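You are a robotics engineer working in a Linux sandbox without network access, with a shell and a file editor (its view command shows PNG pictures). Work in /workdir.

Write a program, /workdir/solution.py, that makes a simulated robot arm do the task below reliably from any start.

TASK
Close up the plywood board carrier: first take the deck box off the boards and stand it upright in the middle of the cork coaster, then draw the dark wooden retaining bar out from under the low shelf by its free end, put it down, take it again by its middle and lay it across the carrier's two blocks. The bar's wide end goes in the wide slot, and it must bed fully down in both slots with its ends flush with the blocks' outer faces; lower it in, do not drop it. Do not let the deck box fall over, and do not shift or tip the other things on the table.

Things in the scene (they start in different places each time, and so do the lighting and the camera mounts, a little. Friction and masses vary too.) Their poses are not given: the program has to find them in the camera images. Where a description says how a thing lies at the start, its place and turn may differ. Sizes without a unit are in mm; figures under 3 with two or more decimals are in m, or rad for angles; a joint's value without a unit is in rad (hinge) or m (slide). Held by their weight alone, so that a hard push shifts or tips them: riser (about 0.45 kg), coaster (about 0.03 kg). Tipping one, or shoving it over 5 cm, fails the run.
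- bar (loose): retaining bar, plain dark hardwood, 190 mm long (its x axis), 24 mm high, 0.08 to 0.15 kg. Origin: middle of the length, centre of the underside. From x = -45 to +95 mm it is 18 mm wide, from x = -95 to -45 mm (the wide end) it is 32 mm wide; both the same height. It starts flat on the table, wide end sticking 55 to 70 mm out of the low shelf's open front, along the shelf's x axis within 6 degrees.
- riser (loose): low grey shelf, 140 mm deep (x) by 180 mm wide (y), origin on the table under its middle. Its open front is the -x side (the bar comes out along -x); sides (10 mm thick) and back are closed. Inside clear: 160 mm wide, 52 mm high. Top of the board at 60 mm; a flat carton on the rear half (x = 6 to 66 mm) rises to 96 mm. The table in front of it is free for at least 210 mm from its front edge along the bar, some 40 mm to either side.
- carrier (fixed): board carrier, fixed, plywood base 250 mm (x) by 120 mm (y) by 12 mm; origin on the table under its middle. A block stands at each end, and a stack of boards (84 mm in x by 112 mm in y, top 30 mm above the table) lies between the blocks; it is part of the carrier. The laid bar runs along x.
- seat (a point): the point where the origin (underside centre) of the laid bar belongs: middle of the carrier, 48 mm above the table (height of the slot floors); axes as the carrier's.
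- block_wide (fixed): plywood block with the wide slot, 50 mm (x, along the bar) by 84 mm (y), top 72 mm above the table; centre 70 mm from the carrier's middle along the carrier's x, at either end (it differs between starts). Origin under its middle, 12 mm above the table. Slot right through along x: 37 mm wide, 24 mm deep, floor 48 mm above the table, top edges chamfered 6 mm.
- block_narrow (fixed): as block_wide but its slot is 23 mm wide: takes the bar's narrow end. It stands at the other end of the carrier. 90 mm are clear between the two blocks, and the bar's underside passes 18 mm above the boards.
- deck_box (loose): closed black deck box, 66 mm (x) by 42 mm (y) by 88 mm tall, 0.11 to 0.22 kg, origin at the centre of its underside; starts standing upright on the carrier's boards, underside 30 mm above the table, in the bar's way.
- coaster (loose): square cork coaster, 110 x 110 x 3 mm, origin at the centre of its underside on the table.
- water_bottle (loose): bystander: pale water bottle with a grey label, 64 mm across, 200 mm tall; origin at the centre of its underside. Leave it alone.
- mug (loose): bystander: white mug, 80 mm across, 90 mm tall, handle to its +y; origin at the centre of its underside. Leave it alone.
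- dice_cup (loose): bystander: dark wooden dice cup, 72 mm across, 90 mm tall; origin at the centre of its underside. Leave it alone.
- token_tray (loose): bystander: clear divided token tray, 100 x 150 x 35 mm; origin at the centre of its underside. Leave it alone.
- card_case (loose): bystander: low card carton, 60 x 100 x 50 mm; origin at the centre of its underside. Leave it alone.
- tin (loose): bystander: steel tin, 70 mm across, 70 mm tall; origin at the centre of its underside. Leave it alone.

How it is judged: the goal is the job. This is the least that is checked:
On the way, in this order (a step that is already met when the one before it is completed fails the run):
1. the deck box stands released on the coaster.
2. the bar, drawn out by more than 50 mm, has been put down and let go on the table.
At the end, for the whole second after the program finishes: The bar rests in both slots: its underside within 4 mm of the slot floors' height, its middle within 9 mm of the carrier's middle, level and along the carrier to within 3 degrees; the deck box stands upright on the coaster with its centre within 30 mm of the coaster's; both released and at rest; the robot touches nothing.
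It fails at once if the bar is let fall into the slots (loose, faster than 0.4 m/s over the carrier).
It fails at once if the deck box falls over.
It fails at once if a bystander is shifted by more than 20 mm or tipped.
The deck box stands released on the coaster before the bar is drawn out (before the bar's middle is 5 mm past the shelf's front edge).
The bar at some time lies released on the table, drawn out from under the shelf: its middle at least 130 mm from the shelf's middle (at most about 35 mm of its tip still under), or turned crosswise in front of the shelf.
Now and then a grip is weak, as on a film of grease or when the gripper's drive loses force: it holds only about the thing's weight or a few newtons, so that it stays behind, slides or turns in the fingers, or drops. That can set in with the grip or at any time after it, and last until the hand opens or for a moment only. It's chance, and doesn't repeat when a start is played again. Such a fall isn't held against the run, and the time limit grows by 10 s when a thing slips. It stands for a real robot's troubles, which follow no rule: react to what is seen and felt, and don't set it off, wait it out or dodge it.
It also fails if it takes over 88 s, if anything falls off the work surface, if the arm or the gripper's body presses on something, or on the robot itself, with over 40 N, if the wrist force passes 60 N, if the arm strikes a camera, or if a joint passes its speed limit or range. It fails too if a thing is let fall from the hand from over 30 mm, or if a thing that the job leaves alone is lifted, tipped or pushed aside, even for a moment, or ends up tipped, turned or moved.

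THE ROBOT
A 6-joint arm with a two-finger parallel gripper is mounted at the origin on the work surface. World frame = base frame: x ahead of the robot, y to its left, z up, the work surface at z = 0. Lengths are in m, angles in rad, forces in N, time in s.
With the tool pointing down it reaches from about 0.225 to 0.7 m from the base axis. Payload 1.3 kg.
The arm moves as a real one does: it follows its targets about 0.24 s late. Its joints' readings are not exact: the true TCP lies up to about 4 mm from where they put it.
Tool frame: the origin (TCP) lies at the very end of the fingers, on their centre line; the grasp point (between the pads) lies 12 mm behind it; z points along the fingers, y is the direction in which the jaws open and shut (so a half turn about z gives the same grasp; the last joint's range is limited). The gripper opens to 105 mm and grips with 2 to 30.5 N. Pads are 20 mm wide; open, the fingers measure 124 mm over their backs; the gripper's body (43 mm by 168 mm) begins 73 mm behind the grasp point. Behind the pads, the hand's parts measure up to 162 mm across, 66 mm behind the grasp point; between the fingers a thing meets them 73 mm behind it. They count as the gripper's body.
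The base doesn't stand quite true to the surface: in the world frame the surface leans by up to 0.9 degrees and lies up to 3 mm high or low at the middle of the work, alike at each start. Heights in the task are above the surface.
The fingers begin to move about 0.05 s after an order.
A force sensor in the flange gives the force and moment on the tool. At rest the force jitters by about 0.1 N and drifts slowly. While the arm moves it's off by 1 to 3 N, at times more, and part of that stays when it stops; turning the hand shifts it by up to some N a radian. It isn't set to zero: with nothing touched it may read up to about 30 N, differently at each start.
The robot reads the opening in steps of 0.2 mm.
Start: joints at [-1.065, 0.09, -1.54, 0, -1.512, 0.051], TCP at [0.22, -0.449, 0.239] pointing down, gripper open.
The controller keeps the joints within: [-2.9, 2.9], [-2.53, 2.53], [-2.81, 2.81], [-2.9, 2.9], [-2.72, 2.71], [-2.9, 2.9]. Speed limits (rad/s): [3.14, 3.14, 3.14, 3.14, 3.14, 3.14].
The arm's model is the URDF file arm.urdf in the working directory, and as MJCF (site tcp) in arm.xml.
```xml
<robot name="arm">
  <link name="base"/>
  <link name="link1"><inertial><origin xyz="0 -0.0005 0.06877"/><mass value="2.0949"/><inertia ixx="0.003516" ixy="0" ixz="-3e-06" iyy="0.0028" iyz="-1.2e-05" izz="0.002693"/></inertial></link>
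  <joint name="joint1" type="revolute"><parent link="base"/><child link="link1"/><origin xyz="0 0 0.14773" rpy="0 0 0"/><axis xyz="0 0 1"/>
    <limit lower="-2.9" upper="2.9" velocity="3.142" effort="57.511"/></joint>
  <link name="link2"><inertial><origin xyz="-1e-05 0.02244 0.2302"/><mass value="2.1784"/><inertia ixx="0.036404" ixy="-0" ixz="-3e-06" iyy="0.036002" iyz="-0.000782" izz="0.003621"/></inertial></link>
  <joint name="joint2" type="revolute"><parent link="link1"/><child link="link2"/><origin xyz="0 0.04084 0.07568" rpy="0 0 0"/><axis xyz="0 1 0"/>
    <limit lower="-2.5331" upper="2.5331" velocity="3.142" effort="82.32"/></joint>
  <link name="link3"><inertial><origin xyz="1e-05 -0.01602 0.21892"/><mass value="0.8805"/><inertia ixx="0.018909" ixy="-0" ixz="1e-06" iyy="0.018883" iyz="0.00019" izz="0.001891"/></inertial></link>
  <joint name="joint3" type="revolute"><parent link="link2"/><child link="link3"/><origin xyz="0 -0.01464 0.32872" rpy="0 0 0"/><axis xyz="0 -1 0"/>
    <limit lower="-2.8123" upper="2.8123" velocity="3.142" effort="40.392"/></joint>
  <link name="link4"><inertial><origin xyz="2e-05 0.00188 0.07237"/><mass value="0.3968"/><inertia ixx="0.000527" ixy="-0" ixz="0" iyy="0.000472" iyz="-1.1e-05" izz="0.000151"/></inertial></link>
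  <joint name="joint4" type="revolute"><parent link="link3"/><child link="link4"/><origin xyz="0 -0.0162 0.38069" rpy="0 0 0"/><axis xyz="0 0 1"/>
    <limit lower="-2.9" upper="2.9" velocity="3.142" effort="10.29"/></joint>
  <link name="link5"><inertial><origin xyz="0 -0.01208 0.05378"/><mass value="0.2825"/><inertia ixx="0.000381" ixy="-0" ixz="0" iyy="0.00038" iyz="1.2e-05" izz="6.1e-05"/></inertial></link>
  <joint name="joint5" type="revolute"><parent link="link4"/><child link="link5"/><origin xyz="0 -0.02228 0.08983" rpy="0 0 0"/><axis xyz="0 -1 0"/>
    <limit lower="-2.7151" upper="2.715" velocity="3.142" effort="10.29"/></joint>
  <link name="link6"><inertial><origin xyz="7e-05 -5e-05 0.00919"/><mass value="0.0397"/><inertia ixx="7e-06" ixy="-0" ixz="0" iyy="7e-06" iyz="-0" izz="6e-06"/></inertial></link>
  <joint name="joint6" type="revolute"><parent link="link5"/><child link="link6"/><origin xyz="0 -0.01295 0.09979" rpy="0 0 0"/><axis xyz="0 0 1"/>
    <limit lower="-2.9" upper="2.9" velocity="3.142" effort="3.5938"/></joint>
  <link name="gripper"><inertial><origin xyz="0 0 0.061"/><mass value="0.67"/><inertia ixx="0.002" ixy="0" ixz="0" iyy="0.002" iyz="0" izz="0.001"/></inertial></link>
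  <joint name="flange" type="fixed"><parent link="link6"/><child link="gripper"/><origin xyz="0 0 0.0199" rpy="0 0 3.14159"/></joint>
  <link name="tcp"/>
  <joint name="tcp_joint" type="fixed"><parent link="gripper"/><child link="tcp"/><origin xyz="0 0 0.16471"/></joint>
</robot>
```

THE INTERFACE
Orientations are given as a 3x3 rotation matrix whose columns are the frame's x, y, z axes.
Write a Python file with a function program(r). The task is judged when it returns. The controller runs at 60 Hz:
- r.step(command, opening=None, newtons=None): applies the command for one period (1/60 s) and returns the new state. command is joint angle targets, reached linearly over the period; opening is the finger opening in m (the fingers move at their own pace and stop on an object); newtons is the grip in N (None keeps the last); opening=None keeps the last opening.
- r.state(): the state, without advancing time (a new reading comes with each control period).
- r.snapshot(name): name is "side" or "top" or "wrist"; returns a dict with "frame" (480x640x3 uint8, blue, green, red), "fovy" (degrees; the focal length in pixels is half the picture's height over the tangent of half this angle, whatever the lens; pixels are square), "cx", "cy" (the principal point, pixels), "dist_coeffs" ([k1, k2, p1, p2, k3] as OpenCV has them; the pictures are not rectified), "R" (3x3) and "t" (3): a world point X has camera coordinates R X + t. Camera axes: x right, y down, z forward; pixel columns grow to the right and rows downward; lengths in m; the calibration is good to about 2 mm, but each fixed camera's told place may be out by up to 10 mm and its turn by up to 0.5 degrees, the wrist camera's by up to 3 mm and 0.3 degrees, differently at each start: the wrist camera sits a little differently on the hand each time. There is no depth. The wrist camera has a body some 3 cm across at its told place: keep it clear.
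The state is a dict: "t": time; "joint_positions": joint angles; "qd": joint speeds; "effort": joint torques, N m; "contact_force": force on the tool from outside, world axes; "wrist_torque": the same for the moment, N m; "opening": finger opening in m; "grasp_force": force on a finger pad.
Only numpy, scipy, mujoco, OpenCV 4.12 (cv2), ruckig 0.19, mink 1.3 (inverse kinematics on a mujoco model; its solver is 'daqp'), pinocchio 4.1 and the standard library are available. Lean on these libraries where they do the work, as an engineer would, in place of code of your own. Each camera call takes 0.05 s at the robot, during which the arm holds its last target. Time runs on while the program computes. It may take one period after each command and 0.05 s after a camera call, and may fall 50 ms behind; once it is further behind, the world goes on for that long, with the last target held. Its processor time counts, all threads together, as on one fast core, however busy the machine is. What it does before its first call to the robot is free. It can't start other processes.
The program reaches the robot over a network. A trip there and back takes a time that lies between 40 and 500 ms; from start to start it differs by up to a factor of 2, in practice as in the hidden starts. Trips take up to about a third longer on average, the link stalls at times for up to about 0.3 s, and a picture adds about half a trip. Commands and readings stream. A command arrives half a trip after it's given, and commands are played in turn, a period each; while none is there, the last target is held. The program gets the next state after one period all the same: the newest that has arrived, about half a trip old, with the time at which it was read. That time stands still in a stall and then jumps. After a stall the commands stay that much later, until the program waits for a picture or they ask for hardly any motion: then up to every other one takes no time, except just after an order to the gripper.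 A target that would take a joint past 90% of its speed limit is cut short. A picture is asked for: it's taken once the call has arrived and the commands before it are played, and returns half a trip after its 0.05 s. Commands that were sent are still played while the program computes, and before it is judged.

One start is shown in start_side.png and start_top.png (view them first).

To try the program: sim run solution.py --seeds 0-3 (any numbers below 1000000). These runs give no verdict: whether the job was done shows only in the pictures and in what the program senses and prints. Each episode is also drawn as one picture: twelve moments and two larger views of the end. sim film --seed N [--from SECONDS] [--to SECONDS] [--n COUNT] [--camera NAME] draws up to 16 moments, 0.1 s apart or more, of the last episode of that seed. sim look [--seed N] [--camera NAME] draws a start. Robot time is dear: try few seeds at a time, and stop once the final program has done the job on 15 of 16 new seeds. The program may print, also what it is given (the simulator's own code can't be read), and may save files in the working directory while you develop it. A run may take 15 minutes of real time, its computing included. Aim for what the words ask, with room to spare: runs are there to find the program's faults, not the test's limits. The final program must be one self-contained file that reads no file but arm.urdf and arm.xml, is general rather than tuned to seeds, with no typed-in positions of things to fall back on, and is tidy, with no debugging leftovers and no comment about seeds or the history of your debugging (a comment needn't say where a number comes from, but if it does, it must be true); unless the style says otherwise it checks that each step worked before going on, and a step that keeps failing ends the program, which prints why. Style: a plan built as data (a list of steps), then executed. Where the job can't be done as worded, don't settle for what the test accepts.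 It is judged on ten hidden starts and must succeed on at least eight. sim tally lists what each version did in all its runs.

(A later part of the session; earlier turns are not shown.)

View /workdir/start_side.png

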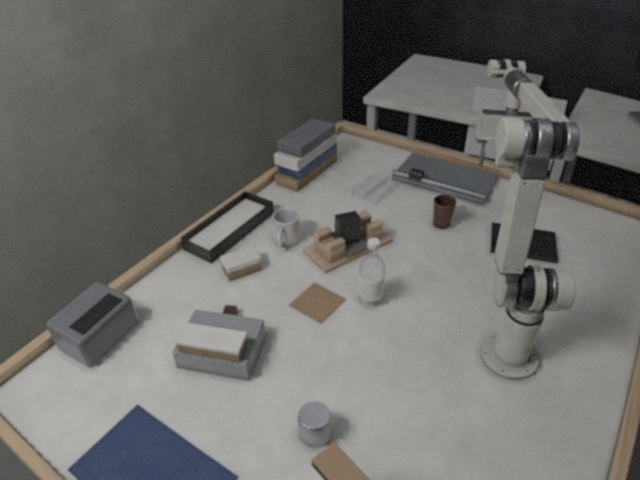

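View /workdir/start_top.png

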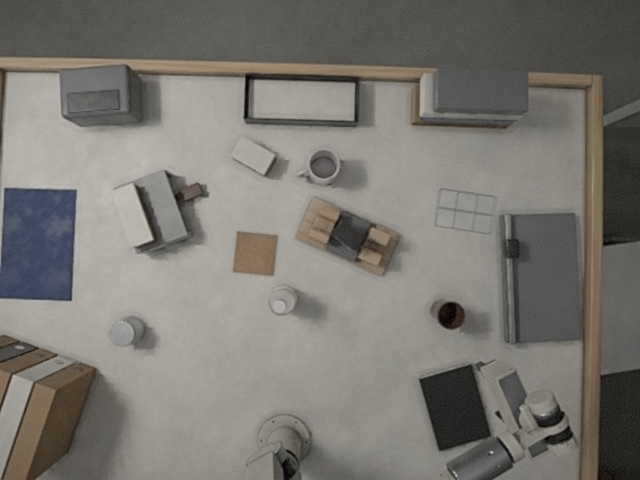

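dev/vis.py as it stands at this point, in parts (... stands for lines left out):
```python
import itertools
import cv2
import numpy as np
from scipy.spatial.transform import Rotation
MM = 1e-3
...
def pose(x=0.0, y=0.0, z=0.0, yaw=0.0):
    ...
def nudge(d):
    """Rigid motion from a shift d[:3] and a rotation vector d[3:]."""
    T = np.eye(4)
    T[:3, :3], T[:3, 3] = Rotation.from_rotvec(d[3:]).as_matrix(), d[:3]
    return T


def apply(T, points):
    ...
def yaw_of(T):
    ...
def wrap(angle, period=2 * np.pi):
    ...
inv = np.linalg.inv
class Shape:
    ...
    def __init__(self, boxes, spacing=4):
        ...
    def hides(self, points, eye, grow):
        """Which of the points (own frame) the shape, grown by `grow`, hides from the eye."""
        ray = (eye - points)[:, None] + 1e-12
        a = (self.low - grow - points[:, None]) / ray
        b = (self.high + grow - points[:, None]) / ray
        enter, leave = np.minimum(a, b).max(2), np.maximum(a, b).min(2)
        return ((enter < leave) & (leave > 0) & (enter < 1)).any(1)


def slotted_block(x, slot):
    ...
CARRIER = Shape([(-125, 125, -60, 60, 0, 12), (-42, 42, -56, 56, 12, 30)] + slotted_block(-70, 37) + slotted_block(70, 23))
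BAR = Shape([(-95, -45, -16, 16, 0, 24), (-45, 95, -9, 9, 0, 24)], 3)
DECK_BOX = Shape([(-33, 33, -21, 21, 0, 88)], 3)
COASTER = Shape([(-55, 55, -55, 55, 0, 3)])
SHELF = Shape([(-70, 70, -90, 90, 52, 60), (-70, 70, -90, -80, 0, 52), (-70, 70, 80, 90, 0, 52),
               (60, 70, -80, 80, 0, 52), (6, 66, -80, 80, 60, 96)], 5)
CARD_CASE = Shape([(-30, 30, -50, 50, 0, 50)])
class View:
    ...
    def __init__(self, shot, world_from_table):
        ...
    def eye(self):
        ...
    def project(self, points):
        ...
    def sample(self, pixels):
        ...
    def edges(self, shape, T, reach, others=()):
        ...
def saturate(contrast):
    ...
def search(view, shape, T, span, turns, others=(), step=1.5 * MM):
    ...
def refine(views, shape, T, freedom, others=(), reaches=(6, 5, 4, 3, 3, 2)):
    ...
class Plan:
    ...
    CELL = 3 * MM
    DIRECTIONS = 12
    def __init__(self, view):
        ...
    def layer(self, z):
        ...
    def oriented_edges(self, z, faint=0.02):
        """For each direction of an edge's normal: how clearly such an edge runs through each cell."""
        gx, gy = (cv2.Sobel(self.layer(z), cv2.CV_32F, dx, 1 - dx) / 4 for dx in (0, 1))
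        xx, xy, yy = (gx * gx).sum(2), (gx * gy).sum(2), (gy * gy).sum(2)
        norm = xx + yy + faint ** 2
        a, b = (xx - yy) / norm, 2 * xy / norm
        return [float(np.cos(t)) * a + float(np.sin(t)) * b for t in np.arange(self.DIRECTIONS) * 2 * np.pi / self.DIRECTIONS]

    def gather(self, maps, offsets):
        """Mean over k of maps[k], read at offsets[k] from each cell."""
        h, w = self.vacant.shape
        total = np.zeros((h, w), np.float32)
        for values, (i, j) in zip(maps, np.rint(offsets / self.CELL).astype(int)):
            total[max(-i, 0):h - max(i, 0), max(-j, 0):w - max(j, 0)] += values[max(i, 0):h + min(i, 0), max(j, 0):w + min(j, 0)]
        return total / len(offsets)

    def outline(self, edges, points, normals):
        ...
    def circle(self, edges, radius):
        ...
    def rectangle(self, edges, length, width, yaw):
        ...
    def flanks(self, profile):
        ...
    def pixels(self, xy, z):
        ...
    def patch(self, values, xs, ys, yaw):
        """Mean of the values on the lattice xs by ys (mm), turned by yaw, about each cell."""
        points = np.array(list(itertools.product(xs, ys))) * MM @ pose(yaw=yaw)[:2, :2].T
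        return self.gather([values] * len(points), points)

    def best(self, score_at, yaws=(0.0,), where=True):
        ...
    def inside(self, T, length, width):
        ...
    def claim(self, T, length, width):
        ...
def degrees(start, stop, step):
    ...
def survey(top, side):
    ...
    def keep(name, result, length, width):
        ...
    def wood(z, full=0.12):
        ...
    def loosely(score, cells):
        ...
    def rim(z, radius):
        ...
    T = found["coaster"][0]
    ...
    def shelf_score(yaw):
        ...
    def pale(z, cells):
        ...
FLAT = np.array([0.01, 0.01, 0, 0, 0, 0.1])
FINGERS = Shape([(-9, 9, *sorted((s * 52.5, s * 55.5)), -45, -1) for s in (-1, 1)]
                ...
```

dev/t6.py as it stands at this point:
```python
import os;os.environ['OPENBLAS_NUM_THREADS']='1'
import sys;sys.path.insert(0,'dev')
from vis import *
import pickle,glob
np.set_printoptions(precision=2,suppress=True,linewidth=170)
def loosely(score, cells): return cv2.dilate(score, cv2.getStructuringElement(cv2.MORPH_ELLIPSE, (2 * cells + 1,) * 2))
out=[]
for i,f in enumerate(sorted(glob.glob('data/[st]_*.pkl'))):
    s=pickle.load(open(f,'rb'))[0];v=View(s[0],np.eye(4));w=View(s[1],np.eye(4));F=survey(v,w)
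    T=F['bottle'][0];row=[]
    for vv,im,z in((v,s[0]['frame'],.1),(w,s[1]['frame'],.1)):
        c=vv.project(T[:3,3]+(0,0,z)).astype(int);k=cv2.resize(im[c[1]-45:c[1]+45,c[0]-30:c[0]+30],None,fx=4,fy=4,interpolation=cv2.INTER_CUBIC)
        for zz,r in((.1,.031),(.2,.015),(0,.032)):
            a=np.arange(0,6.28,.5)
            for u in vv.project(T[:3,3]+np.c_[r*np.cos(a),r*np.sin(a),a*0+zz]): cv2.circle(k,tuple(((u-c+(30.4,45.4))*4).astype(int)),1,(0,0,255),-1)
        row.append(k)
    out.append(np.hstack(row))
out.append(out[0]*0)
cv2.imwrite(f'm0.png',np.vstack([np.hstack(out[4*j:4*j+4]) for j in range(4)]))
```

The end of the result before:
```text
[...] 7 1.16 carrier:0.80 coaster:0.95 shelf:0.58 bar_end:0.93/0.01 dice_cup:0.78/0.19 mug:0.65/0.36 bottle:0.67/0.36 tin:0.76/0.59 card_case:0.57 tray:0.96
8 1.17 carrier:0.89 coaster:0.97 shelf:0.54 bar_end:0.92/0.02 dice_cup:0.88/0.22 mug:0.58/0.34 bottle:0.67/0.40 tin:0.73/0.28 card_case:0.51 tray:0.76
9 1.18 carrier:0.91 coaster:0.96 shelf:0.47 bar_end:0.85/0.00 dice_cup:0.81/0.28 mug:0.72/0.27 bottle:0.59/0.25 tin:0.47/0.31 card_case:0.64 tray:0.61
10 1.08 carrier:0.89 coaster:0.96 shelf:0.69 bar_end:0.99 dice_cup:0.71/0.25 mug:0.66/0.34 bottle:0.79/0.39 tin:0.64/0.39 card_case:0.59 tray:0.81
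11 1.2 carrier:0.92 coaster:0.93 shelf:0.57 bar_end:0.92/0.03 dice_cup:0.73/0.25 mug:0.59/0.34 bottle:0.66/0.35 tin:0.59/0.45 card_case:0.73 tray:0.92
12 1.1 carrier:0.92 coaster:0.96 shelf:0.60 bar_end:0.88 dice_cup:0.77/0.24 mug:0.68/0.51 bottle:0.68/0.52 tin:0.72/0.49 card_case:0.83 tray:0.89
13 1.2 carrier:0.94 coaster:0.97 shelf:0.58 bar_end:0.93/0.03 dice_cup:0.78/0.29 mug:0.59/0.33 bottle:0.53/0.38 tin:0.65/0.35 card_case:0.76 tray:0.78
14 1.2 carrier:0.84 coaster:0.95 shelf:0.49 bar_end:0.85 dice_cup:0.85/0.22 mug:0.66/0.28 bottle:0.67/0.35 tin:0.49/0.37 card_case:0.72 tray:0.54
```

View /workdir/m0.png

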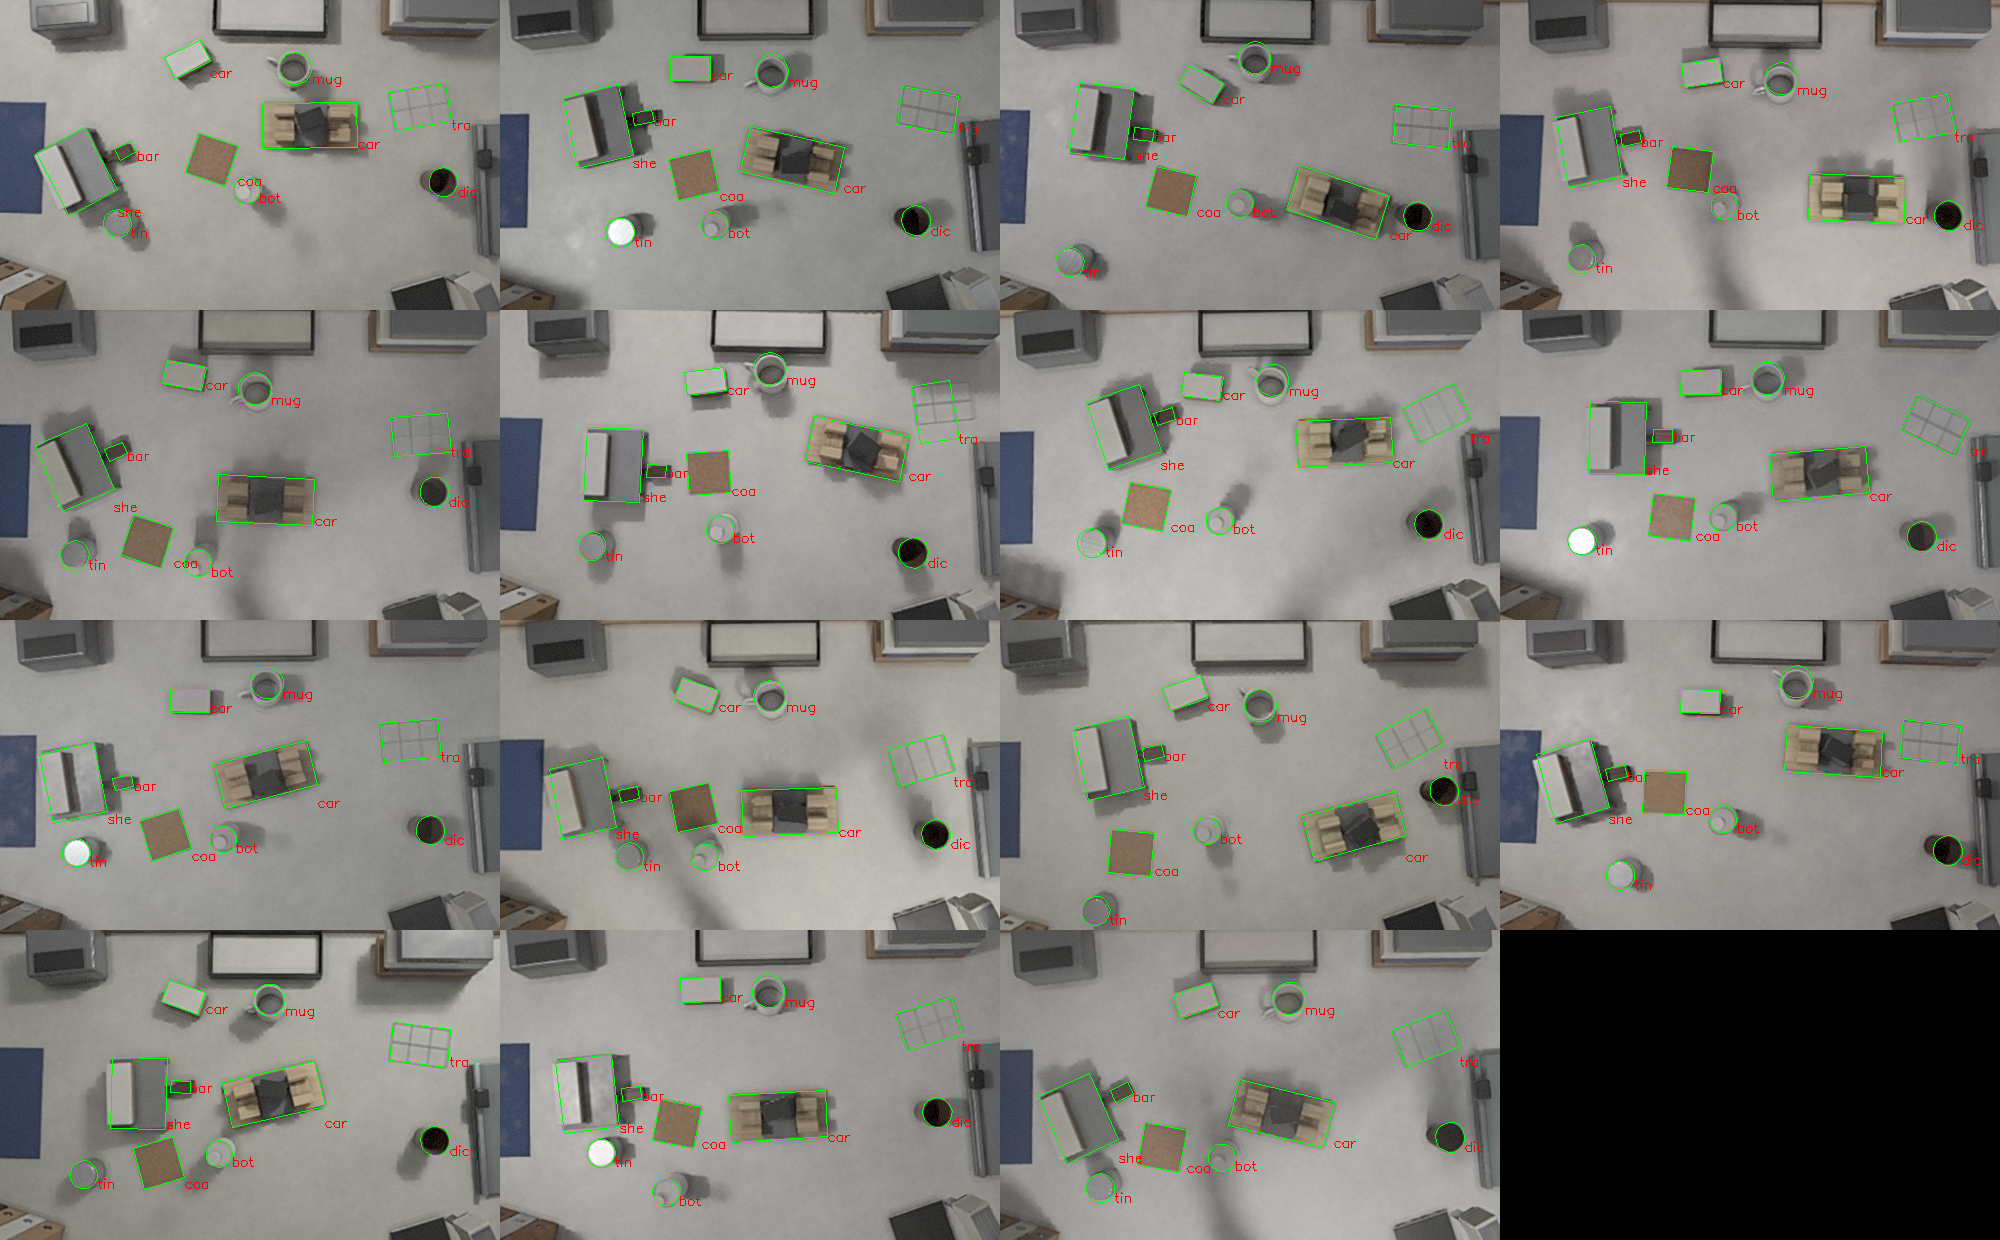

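```bash
cd /workdir; cat > solution.py <<'E'
"""Close up the board carrier: deck box onto the coaster, bar out from under the shelf and into the slots.

The job is the list PLAN at the end of the file. The two fixed cameras give a rough map of the table, and the wrist
camera measures each thing, by fitting its edges, just before it is needed. All poses are in the table frame (z = 0 on
the surface). A hand pose is (x, y, z, yaw) of the TCP with the fingers pointing down and x toward the wrist camera.
"""
import itertools
from collections import Counter, deque
from typing import Callable, NamedTuple

import cv2
import mink
import mujoco
import numpy as np
import ruckig
from numpy.linalg import inv, norm
from scipy.optimize import differential_evolution
from scipy.spatial.transform import Rotation

cv2.setNumThreads(1)
MM = 1e-3
PERIOD = 1 / 60


class Failed(Exception):
    """A step did not work; the message says why."""


# ------------------------------------------------------------------------------------------------ geometry

def pose(x=0.0, y=0.0, z=0.0, yaw=0.0):
    c, s = np.cos(yaw), np.sin(yaw)
    return np.array([[c, -s, 0, x], [s, c, 0, y], [0, 0, 1, z], [0, 0, 0, 1.0]])


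def nudge(d):
    """Rigid motion from a shift d[:3] and a rotation vector d[3:]."""
    T = np.eye(4)
    T[:3, :3], T[:3, 3] = Rotation.from_rotvec(d[3:]).as_matrix(), d[:3]
    return T


def apply(T, points):
    return points @ T[:3, :3].T + T[:3, 3]


def yaw_of(T):
    return np.arctan2(T[1, 0], T[0, 0])


def tilt_of(T):
    return np.arccos(min(T[2, 2], 1.0))


def wrap(angle):
    return (angle + np.pi) % (2 * np.pi) - np.pi


def degrees(start, stop, step):
    return np.radians(np.arange(start, stop, step))


def turns(start, stop, step):
    return [pose(yaw=yaw) for yaw in degrees(start, stop, step)]


def hand_pose(T):
    """(x, y, z, yaw) of a frame, with the yaw wound so that the last joint is nearest its middle."""
    bearing = np.arctan2(T[1, 3], T[0, 3])
    return np.r_[T[:3, 3], bearing + wrap(yaw_of(T) - bearing)]


def raised(hand, z):
    return np.r_[hand[:2], z, hand[3]]


# The surface's lean and height in the base frame are the same at every start; measured with the wrist camera.
WORLD_FROM_TABLE = nudge([0, 0, -2.6 * MM, -0.0128, 0.0013, 0])
TOOL_IN_HAND = np.diag([1.0, -1, -1, 1])


class Shape:
    """A union of boxes (x0, x1, y0, y1, z0, z1 in mm), with points sampled along its convex edges.
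    `channels` weighs grey and warmth contrast when those edges are sought in a picture."""

    def __init__(self, boxes, spacing=4, channels=(1.0, 1.0)):
        boxes = np.array(boxes, float).reshape(-1, 3, 2) * MM
        self.low, self.high, self.channels = boxes[:, :, 0], boxes[:, :, 1], np.float32(channels)
        points, tangents = [], []
        for box, axis in itertools.product(boxes, range(3)):
            a, b = (axis + 1) % 3, (axis + 2) % 3
            count = int(np.ptp(box[axis]) / (spacing * MM))
            around = np.array([i * np.eye(3)[a] + j * np.eye(3)[b] for i in (-1, 1) for j in (-1, 1)]) * 0.1 * MM
            for u, v in itertools.product(box[a], box[b]):
                p = np.zeros((count, 3))
                p[:, axis] = box[axis, 0] + (np.arange(count) + 0.5) / max(count, 1) * np.ptp(box[axis])
                p[:, a], p[:, b] = u, v
                probes = (p[:, None] + around)[:, :, None]
                convex = ((probes > self.low) & (probes < self.high)).all(3).any(2).sum(1) == 1
                points.append(p[convex])
                tangents.append(np.tile(np.eye(3)[axis], (convex.sum(), 1)))
        self.points, self.tangents = np.vstack(points), np.vstack(tangents)

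    def hides(self, points, eye, grow):
        """Which of the points (own frame) the shape, grown by `grow`, hides from the eye."""
        ray = (eye - points)[:, None] + 1e-12
        a = (self.low - grow - points[:, None]) / ray
        b = (self.high + grow - points[:, None]) / ray
        enter, leave = np.minimum(a, b).max(2), np.maximum(a, b).min(2)
        return ((enter < leave) & (leave > 0) & (enter < 1)).any(1)


def slotted_block(x, slot):
    posts = [(x - 25, x + 25, *sorted((side * inner, side * 42)), z0, z1)
             for side in (-1, 1) for inner, z0, z1 in ((slot / 2, 48, 66), (slot / 2 + 6, 66, 72))]
    return [(x - 25, x + 25, -42, 42, 12, 48)] + posts


def fingers(opening):
    y = opening / MM / 2
    return Shape([(-9, 9, *sorted((s * y, s * (y + 3))), 1, 45) for s in (-1, 1)]
                 + [(-10, 10, *sorted((s * (y + 3), s * (y + 9))), 0, 75) for s in (-1, 1)], 2)


# The carrier's frame has the wide block at -x, so that the laid bar has the same axes.
CARRIER = Shape([(-125, 125, -60, 60, 0, 12), (-42, 42, -56, 56, 12, 30)]
                + slotted_block(-70, 37) + slotted_block(70, 23))
BAR = Shape([(-95, -45, -16, 16, 0, 24), (-45, 95, -9, 9, 0, 24)], 3, channels=(0.2, 1.2))
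DECK_BOX = Shape([(-33, 33, -21, 21, 0, 88)], 3)
COASTER = Shape([(-55, 55, -55, 55, 0, 3)])
SHELF = Shape([(-70, 70, -90, 90, 52, 60), (-70, 70, -90, -80, 0, 52), (-70, 70, 80, 90, 0, 52),
               (60, 70, -80, 80, 0, 52), (6, 66, -80, 80, 60, 96)], 5)
SHAPES = {"carrier": CARRIER, "bar": BAR, "deck_box": DECK_BOX, "coaster": COASTER, "shelf": SHELF}
SEAT = pose(z=48 * MM)
ON_BOARDS = pose(z=30 * MM)
ON_COASTER = pose(z=3 * MM)


# ------------------------------------------------------------------------------------------------ fitting edges

# Expected errors of a first guess: x, y, z (m), then turns about x, y, z (rad).
SLIDING = np.array([0.01, 0.01, 0, 0, 0, 0.1])
RESTING = np.array([0.01, 0.01, 0.002, 0.004, 0.004, 0.1])
LOOSE = np.array([0.01, 0.01, 0.01, 0.02, 0.1, 0.1])
PINCHED = np.array([0.01, 0.001, 0.004, 0.002, 0.05, 0.005])


class View:
    """One picture as (grey, warmth) relative to the table's colour, calibrated in the table frame."""

    def __init__(self, shot):
        T = np.eye(4)
        T[:3, :3], T[:3, 3] = shot["R"], shot["t"]
        self.from_table = T @ WORLD_FROM_TABLE
        self.size = np.array(shot["frame"].shape[1::-1])
        self.focal = self.size[1] / 2 / np.tan(np.radians(shot["fovy"]) / 2)
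        self.centre = np.array([shot["cx"], shot["cy"]])
        self.distortion = np.array(shot["dist_coeffs"], float)
        b, g, r = cv2.split(np.sqrt(cv2.GaussianBlur(shot["frame"].astype(np.float32), (0, 0), 0.8) + 8))
        grey, warmth = (b + g + r) / 3, r - b
        some_grey, some_hue = grey[::4, ::4], (warmth / grey)[::4, ::4]
        warmth -= grey * np.median(some_hue[(some_grey > np.median(some_grey)) & (some_hue < 0.08)])
        self.image = cv2.merge([grey, 1.5 * warmth]) / np.float32(np.percentile(some_grey, 70))
        self.hand = None
        self.occluders = []

    @property
    def eye(self):
        return inv(self.from_table)[:3, 3]

    def project(self, points):
        p = apply(self.from_table, points)
        x, y = (p[..., k] / np.maximum(p[..., 2], MM) for k in (0, 1))
        k1, k2, p1, p2, k3 = self.distortion
        r2 = np.minimum(x * x + y * y, 1.5)
        radial = 1 + r2 * (k1 + r2 * (k2 + r2 * k3))
        u = x * radial + 2 * p1 * x * y + p2 * (r2 + 2 * x * x)
        v = y * radial + 2 * p2 * x * y + p1 * (r2 + 2 * y * y)
        return np.stack([u, v], -1) * self.focal + self.centre

    def shows(self, pixels):
        return ((pixels > 5) & (pixels < self.size - 6)).all(-1)

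    def edges(self, shape, T, reach, others):
        """For each visible edge point: the contrast along the edge's normal, from -reach to +reach pixels away,
        and how far the point moves along that normal with each of the shape's six motions."""
        points, eye = apply(T, shape.points), self.eye
        uv = self.project(points)
        seen = self.shows(uv) & ~shape.hides(shape.points, apply(inv(T), eye), -0.2 * MM)
        for other, U in (*self.occluders, *others):
            seen[seen] = ~other.hides(apply(inv(U), points[seen] + (0, 0, 2 * MM)), apply(inv(U), eye), 0.8 * MM)
        along = self.project(apply(T, shape.points + MM * shape.tangents)) - uv
        length = norm(along, axis=1)
        seen &= length > 0.3 * MM * self.focal / norm(points - eye, axis=1)
        if seen.sum() < 20:
            return np.zeros((0, 2 * reach + 1)), np.zeros((0, 6))
        local, uv, along = shape.points[seen], uv[seen], along[seen] / length[seen, None]
        normal = along[:, ::-1] * (1, -1)
        motions = [np.broadcast_to(e, local.shape) for e in np.eye(3)] + [np.cross(e, local) for e in np.eye(3)]
        moved = self.project(apply(T, local + 1e-4 * np.array(motions))) - uv
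        line = uv[:, None] + np.arange(-reach - 1, reach + 2)[:, None] * normal[:, None]
        profile = sum(sample(self.image, line + k * along[:, None]) for k in (-3, -1.5, 0, 1.5, 3)) / 5
        return norm((profile[:, 2:] - profile[:, :-2]) * shape.channels, axis=2), (moved * normal).sum(2).T / 1e-4


def sample(image, pixels):
    return cv2.remap(image, pixels.astype(np.float32), None, cv2.INTER_LINEAR, borderMode=cv2.BORDER_REPLICATE)


def saturate(contrast):
    return contrast ** 2 / (contrast ** 2 + 0.03 ** 2)


def search(view, shape, T, span, variants=(np.eye(4),), others=(), axes=(0, 1), steps=25):
    """Shift each variant of T by up to `span` along two of its axes; return the pose that meets most edges."""
    shifts = np.zeros((steps ** 2, 3))
    shifts[:, axes] = list(itertools.product(np.linspace(-span, span, steps), repeat=2))
    reach = int(1.5 * span * view.focal / norm(view.eye - T[:3, 3])) + 8
    best, found = -np.inf, T
    for variant in variants:
        contrast, jacobian = view.edges(shape, T @ variant, reach, others)
        if len(contrast):
            strength = saturate(contrast)
            strength = cv2.blur(strength, (3, 1)) - cv2.blur(strength, (15, 1))
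            moved = sum(jacobian[:, [k]] * shifts[:, k] for k in axes)
            index = np.clip((moved + reach + 0.5).astype(int), 0, 2 * reach)
            score = np.take_along_axis(strength, index, 1).sum(0) / np.sqrt(len(index))
            if score.max() > best:
                best, found = score.max(), T @ variant @ pose(*shifts[score.argmax()])
    return found


class Fit(NamedTuple):
    pose: np.ndarray
    support: float      # share of the visible edge points that lie on an edge in the picture


def refine(view, shape, T, freedom, others=()):
    """Robust Gauss-Newton fit of the shape's edges, starting from T, whose expected errors are `freedom`."""
    total, stiffness = np.zeros(6), np.diag(1 / np.maximum(freedom, 1e-7) ** 2)
    for reach in (7, 5, 4, 3, 3, 2):
        contrast, jacobian = view.edges(shape, T @ nudge(total), reach + 1, others)
        if not len(contrast):
            return Fit(T, 0.0)
        left, mid, right = contrast[:, :-2], contrast[:, 1:-1], contrast[:, 2:]
        offsets = np.arange(-reach, reach + 1)
        merit = ((mid >= left) & (mid > right)) * np.sqrt(mid) * np.exp(-0.5 * (offsets / (0.8 * reach)) ** 2)
        pick = np.arange(len(mid)), merit.argmax(1)
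        trust = saturate(mid[pick]) * (merit[pick] > 0)
        between = 0.5 * (right - left)[pick] / np.maximum((2 * mid - left - right)[pick], 1e-9)
        miss = offsets[pick[1]] + between.clip(-1, 1)
        step = np.zeros(6)
        for _ in range(4):
            weight = 0.3 * trust / (1 + ((miss - jacobian @ step) / (0.35 * reach)) ** 2)
            step = np.linalg.solve(jacobian.T * weight @ jacobian + stiffness,
                                   jacobian.T @ (weight * miss) - stiffness @ total)
        total += step
    return Fit(T @ nudge(total), float(np.mean(trust * (abs(miss - jacobian @ step) < 1.3))))


def fit(view, shape, T, span, variants, freedom, others=(), axes=(0, 1)):
    return refine(view, shape, search(view, shape, T, span, variants, others, axes), freedom, others)


def best_fit(fits):
    return max(fits, key=lambda f: f.support)


def trusted(found, name, least=0.45):
    if found.support < least:
        raise Failed(f"the {name} is not seen where it should be (edge support {found.support:.2f})")
    return found.pose


# ------------------------------------------------------------------------------------------------ finding things

def ramp(values, zero, one):
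    return np.clip((values - zero) / (one - zero), 0, 1)


def loosely(score, cells):
    return cv2.dilate(score, cv2.getStructuringElement(cv2.MORPH_ELLIPSE, (2 * cells + 1,) * 2))


class PlanView:
    """A picture resampled onto level planes, on which a template is scored at every cell at once."""
    CELL = 3 * MM
    DIRECTIONS = 12

    def __init__(self, view, xs, ys):
        self.view, self.layers = view, {}
        self.xy = np.stack(np.meshgrid(np.arange(*xs, self.CELL), np.arange(*ys, self.CELL), indexing="ij"), -1)
        self.vacant = np.ones(self.xy.shape[:2], bool)

    def pixels(self, xy, z):
        return self.view.project(np.dstack([xy, np.full(self.vacant.shape, z)]))

    def layer(self, z):
        """(grey, warmth) on the plane at height z; bare table outside the picture."""
        if z not in self.layers:
            pixels = self.pixels(self.xy, z)
            self.layers[z] = sample(self.view.image, pixels)
            self.layers[z][~self.view.shows(pixels)] = (1, 0)
        return self.layers[z]

    def grey(self, z):
        return self.layer(z)[..., 0].copy()

    def warm(self, z, full=0.12):
        return ramp(self.layer(z)[..., 1], 0, full)

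    def edges(self, z, faint=0.02):
        """For each direction of an edge's normal: how clearly such an edge runs through each cell."""
        gx, gy = (cv2.Sobel(self.layer(z), cv2.CV_32F, dx, 1 - dx) / 4 for dx in (0, 1))
        xx, xy, yy = (p[..., 0] + p[..., 1] for p in (gx * gx, gx * gy, gy * gy))
        a, b = (p / (xx + yy + faint ** 2) for p in (xx - yy, 2 * xy))
        return [float(np.cos(t)) * a + float(np.sin(t)) * b for t in degrees(0, 360, 360 / self.DIRECTIONS)]

    def gather(self, maps, offsets):
        """Mean over k of maps[k], read at offsets[k] from each cell."""
        h, w = self.vacant.shape
        total = np.zeros((h, w), np.float32)
        for values, (i, j) in zip(maps, np.rint(offsets / self.CELL).astype(int)):
            total[max(-i, 0):h - max(i, 0), max(-j, 0):w - max(j, 0)] += \
                values[max(i, 0):h + min(i, 0), max(j, 0):w + min(j, 0)]
        return total / len(offsets)

    def patch(self, values, xs, ys, yaw):
        """Mean of the values on the lattice xs by ys (mm), turned by yaw, about each cell."""
        points = np.array(list(itertools.product(xs, ys))) * MM @ pose(yaw=yaw)[:2, :2].T
        return self.gather([values] * len(points), points)

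    def outline(self, edges, points, normals):
        index = np.rint(normals / np.pi * self.DIRECTIONS).astype(int) % self.DIRECTIONS
        return self.gather([edges[k] for k in index], points)

    def circle(self, z, radius, faint=0.02):
        angles = degrees(0, 360, 7.5)
        return self.outline(self.edges(z, faint), radius * np.c_[np.cos(angles), np.sin(angles)], angles).clip(0)

    def rectangle(self, edges, length, width, yaw):
        u, one = np.linspace(-0.85, 0.85, 8), np.ones(8)
        points = np.vstack([np.c_[one, u], np.c_[-one, u], np.c_[u, one], np.c_[u, -one]]) * (length / 2, width / 2)
        return self.outline(edges, points @ pose(yaw=yaw)[:2, :2].T, yaw + np.repeat([0, np.pi / 2], 16))

    def flanks(self, profile):
        """How clearly both upright sides of a round body, given as (height, radius) pairs, show at each cell."""
        gx, gy = (norm(cv2.blur(cv2.Sobel(self.view.image, cv2.CV_32F, dx, 1 - dx) / 4, (1, 5)), axis=2)
                  for dx in (1, 0))
        upright = cv2.dilate((gx ** 2 - gy ** 2) / (gx ** 2 + gy ** 2 + 0.012 ** 2), np.ones((1, 3)))
        sight = self.xy - self.view.eye[:2]
        across = sight[..., ::-1] * (1, -1) / norm(sight, axis=2, keepdims=True)
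        sides = [[sample(upright, self.pixels(self.xy + side * radius * across, z)) for z, radius in profile]
                 for side in (-1, 1)]
        return np.mean(sides, axis=1).min(0).clip(0)

    def inside(self, T, length, width):
        return (abs((self.xy - T[:2, 3]) @ T[:2, :2]) < (length / 2, width / 2)).all(2)

    def best(self, score_at, yaws=(0.0,), where=True):
        """The vacant pose on the table with the highest score, and that score."""
        found = Fit(np.eye(4), -np.inf)
        for yaw in yaws:
            score = np.where(self.vacant & where, score_at(yaw), -np.inf)
            cell = np.unravel_index(score.argmax(), score.shape)
            if score[cell] > found.support:
                found = Fit(pose(*self.xy[cell], yaw=yaw), float(score[cell]))
        return found


class Survey:
    """Rough poses of everything on the table in front of the robot, from the two fixed cameras."""

    def __init__(self, top, side):
        self.above, self.aside = (PlanView(view, (0.1, 0.88), (-0.66, 0.66)) for view in (top, side))
        x, y = self.above.xy[..., 0], self.above.xy[..., 1]
        self.above.vacant = (x > 0.17) & (x > 0.42 * abs(y)) & (x < 0.82)
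        self.poses = {}
        self.find_carrier_and_coaster()
        self.find_shelf_and_bar()
        self.find_round_things()
        self.find_case_and_tray()

    def keep(self, name, found, length, width, least=0.25):
        """Note a thing's pose, and keep later searches out of the area around it."""
        self.poses[name] = trusted(found, name, least)
        self.above.vacant &= ~self.above.inside(found.pose, length, width)

    def find_carrier_and_coaster(self):
        plan = self.above
        wood, cork, edges = plan.warm(0.02), cv2.blur(plan.warm(0.003), (25, 25)), plan.edges(0.003)

        def carrier(yaw):
            beyond = plan.patch(wood, (-135, 135), (-45, 45), yaw) + plan.patch(wood, (-110, 110), (-70, 70), yaw)
            return (plan.patch(wood, (-115, -60, 60, 115), (-50, 0, 50), yaw)
                    - plan.patch(wood, (-25, 25), (-40, 0, 40), yaw) - beyond / 2)

        self.keep("carrier", plan.best(carrier, degrees(0, 180, 4)), 0.29, 0.16)
        self.keep("coaster", plan.best(lambda yaw: plan.rectangle(edges, 0.11, 0.11, yaw) * cork, degrees(0, 90, 6)),
                  0.15, 0.15)
        # The coaster shows how far the two cameras disagree.
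        top, side = plan.view, self.aside.view
        by_top, by_side = (fit(view, COASTER, self.poses["coaster"], 0.03, turns(0, 1, 1), SLIDING).pose
                           for view in (top, side))
        side.from_table = side.from_table @ pose(*(by_side - by_top)[:2, 3])
        self.poses["coaster"] = by_top

    def find_shelf_and_bar(self):
        """The shelf is a board's and a carton's outline with a stub of dark wood before its mouth."""
        plan = self.above
        wood, board, carton = plan.warm(0.024, 0.06), plan.edges(0.06), plan.edges(0.096)
        ring = 0.042 * np.c_[np.cos(degrees(0, 360, 30)), np.sin(degrees(0, 360, 30))]
        stub = cv2.blur(wood * ramp(plan.grey(0.024), 0.97, 0.87), (7, 7)) - 1.5 * plan.gather([wood] * 12, ring)
        stub_near = loosely(stub.clip(0), 10)

        def shelf(yaw):
            outlines = (plan.rectangle(board, 0.14, 0.18, yaw)
                        + plan.patch(plan.rectangle(carton, 0.06, 0.16, yaw), [36], [0], yaw))
            return outlines / 2 * plan.patch(stub_near, [-107], [0], yaw)

        self.keep("shelf", plan.best(shelf, degrees(0, 360, 6)), 0.18, 0.22, least=0.15)
        mouth = self.poses["shelf"] @ pose(-0.11)
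        self.keep("bar", plan.best(lambda _: stub, [yaw_of(mouth)], plan.inside(mouth, 0.05, 0.15)), 0.1, 0.08)
        self.poses["bar"] = self.poses["bar"] @ pose(0.07)

    def find_round_things(self):
        plan = self.above

        def rim(z, radius):
            return np.sqrt(plan.circle(z, radius) * loosely(self.aside.circle(z, radius), 3))

        shade = cv2.blur(ramp(plan.grey(0.09), 0.85, 0.65), (15, 15))
        self.keep("dice_cup", plan.best(lambda _: rim(0.09, 0.036) * shade), 0.12, 0.12, least=0)
        self.keep("mug", plan.best(lambda _: (rim(0.09, 0.04) + rim(0.09, 0.035) + plan.circle(0.01, 0.03)) / 3),
                  0.12, 0.12, least=0)
        body = self.aside.flanks([(z, 0.032) for z in (0.04, 0.065, 0.09, 0.115)] + [(0.17, 0.013), (0.19, 0.015)])
        label_and_cap = (plan.circle(0.1, 0.031, faint=0.012) + plan.circle(0.2, 0.015, faint=0.012)) / 2
        self.keep("bottle", plan.best(lambda _: np.sqrt(label_and_cap * loosely(body, 2))), 0.11, 0.11)
        self.keep("tin", plan.best(lambda _: rim(0.07, 0.035)), 0.11, 0.11, least=0)

    def find_case_and_tray(self):
        """The card case has a pale lid over brown sides; the clear tray shows only as a grid of thin lines."""
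        plan, aside = self.above, self.aside
        lid, lid_aside = plan.edges(0.05), aside.edges(0.05)
        colours = (cv2.blur(ramp(plan.grey(0.05), 0.8, 0.9), (15, 15))
                   * cv2.blur(loosely(aside.warm(0.012, 0.06), 10), (15, 15)))
        lines = (ramp(cv2.morphologyEx(plan.grey(0.035), cv2.MORPH_BLACKHAT, np.ones((5, 5))), 0, 0.02)
                 * cv2.blur(ramp(plan.grey(0.035), 0.8, 0.9), (9, 9)))

        def case(yaw):
            return colours * (plan.rectangle(lid, 0.06, 0.1, yaw)
                              + loosely(aside.rectangle(lid_aside, 0.06, 0.1, yaw), 2)) / 2

        def tray(yaw):
            walls = (plan.patch(lines, (-49, 0, 49), (-50, 0, 50), yaw)
                     + plan.patch(lines, (-25, 25), (-74, -25, 25, 74), yaw))
            return walls / 2 - plan.patch(lines, (-25, 25), (-50, 0, 50), yaw)

        self.keep("card_case", plan.best(case, degrees(0, 180, 9)), 0.16, 0.2, least=0)
        self.keep("tray", plan.best(tray, degrees(0, 180, 5)), 0.12, 0.17, least=0)


def spot_bar(view, near, z):
    """Rough pose of the bar, lying at height z anywhere around the point `near`."""
    plan = PlanView(view, near[0] + np.array([-0.27, 0.27]), near[1] + np.array([-0.27, 0.27]))
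    wood = plan.warm(z + 0.024, 0.04) * ramp(plan.grey(z + 0.024), 0.9, 0.75)

    def bar(yaw):
        head = plan.patch(wood, (-88, -70, -52), (-11, 0, 11), yaw) - plan.patch(wood, (-88, -70, -52), (-25, 25), yaw)
        shaft = plan.patch(wood, range(-35, 95, 18), [0], yaw) - plan.patch(wood, range(-35, 95, 18), (-17, 17), yaw)
        return head + shaft - plan.patch(wood, [-105], (-8, 8), yaw) / 2

    return pose(z=z) @ plan.best(bar, degrees(0, 360, 4)).pose


# ------------------------------------------------------------------------------------------------ clearance

# Obstacles are rounded boxes (x, y, half length, half width, rounding, bottom, top), in mm in each thing's frame.
OBSTACLES = {name: np.array(rows, float) * MM for name, rows in {
    "carrier": [(0, 0, 125, 60, 0, 0, 12), (0, 0, 42, 56, 0, 0, 30), (-70, 0, 25, 42, 0, 0, 72),
                (70, 0, 25, 42, 0, 0, 72)],
    "shelf": [(0, 0, 70, 90, 0, 52, 60), (0, -85, 70, 5, 0, 0, 52), (0, 85, 70, 5, 0, 0, 52),
              (65, 0, 5, 90, 0, 0, 52), (36, 0, 30, 80, 0, 60, 96)],
    "coaster": [(0, 0, 55, 55, 0, 0, 3)],
    "deck_box": [(0, 0, 33, 21, 0, 0, 88)],
    "bar": [(0, 0, 95, 16, 0, 0, 24)],
    "bottle": [(0, 0, 0, 0, 33, 0, 160), (0, 0, 0, 0, 24, 0, 203)],
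    "mug": [(0, 0, 0, 0, 41, 0, 90), (0, 0, 0, 0, 68, 0, 80)],     # the wider one covers the handle at any turn
    "dice_cup": [(0, 0, 0, 0, 37, 0, 90)],
    "tin": [(0, 0, 0, 0, 36, 0, 70)],
    "card_case": [(0, 0, 31, 51, 0, 0, 50)],
    "tray": [(0, 0, 51, 76, 0, 0, 35)],
}.items()}

# Moving bodies are upright cylinders (x, y, radius, bottom, top), in mm in their own frame.
PALM = np.array([(0, y, 27, 76, 400) for y in (-62, -31, 0, 31, 62)]
                + [(0, 0, 55, 165, 400), (50, 0, 22, 125, 400), (81, 0, 23, 125, 400)]) * MM
LOADS = {
    "bar": np.array([(x, y, 9, 0, 24) for x in (-88, -70, -52) for y in (-8, 8)]
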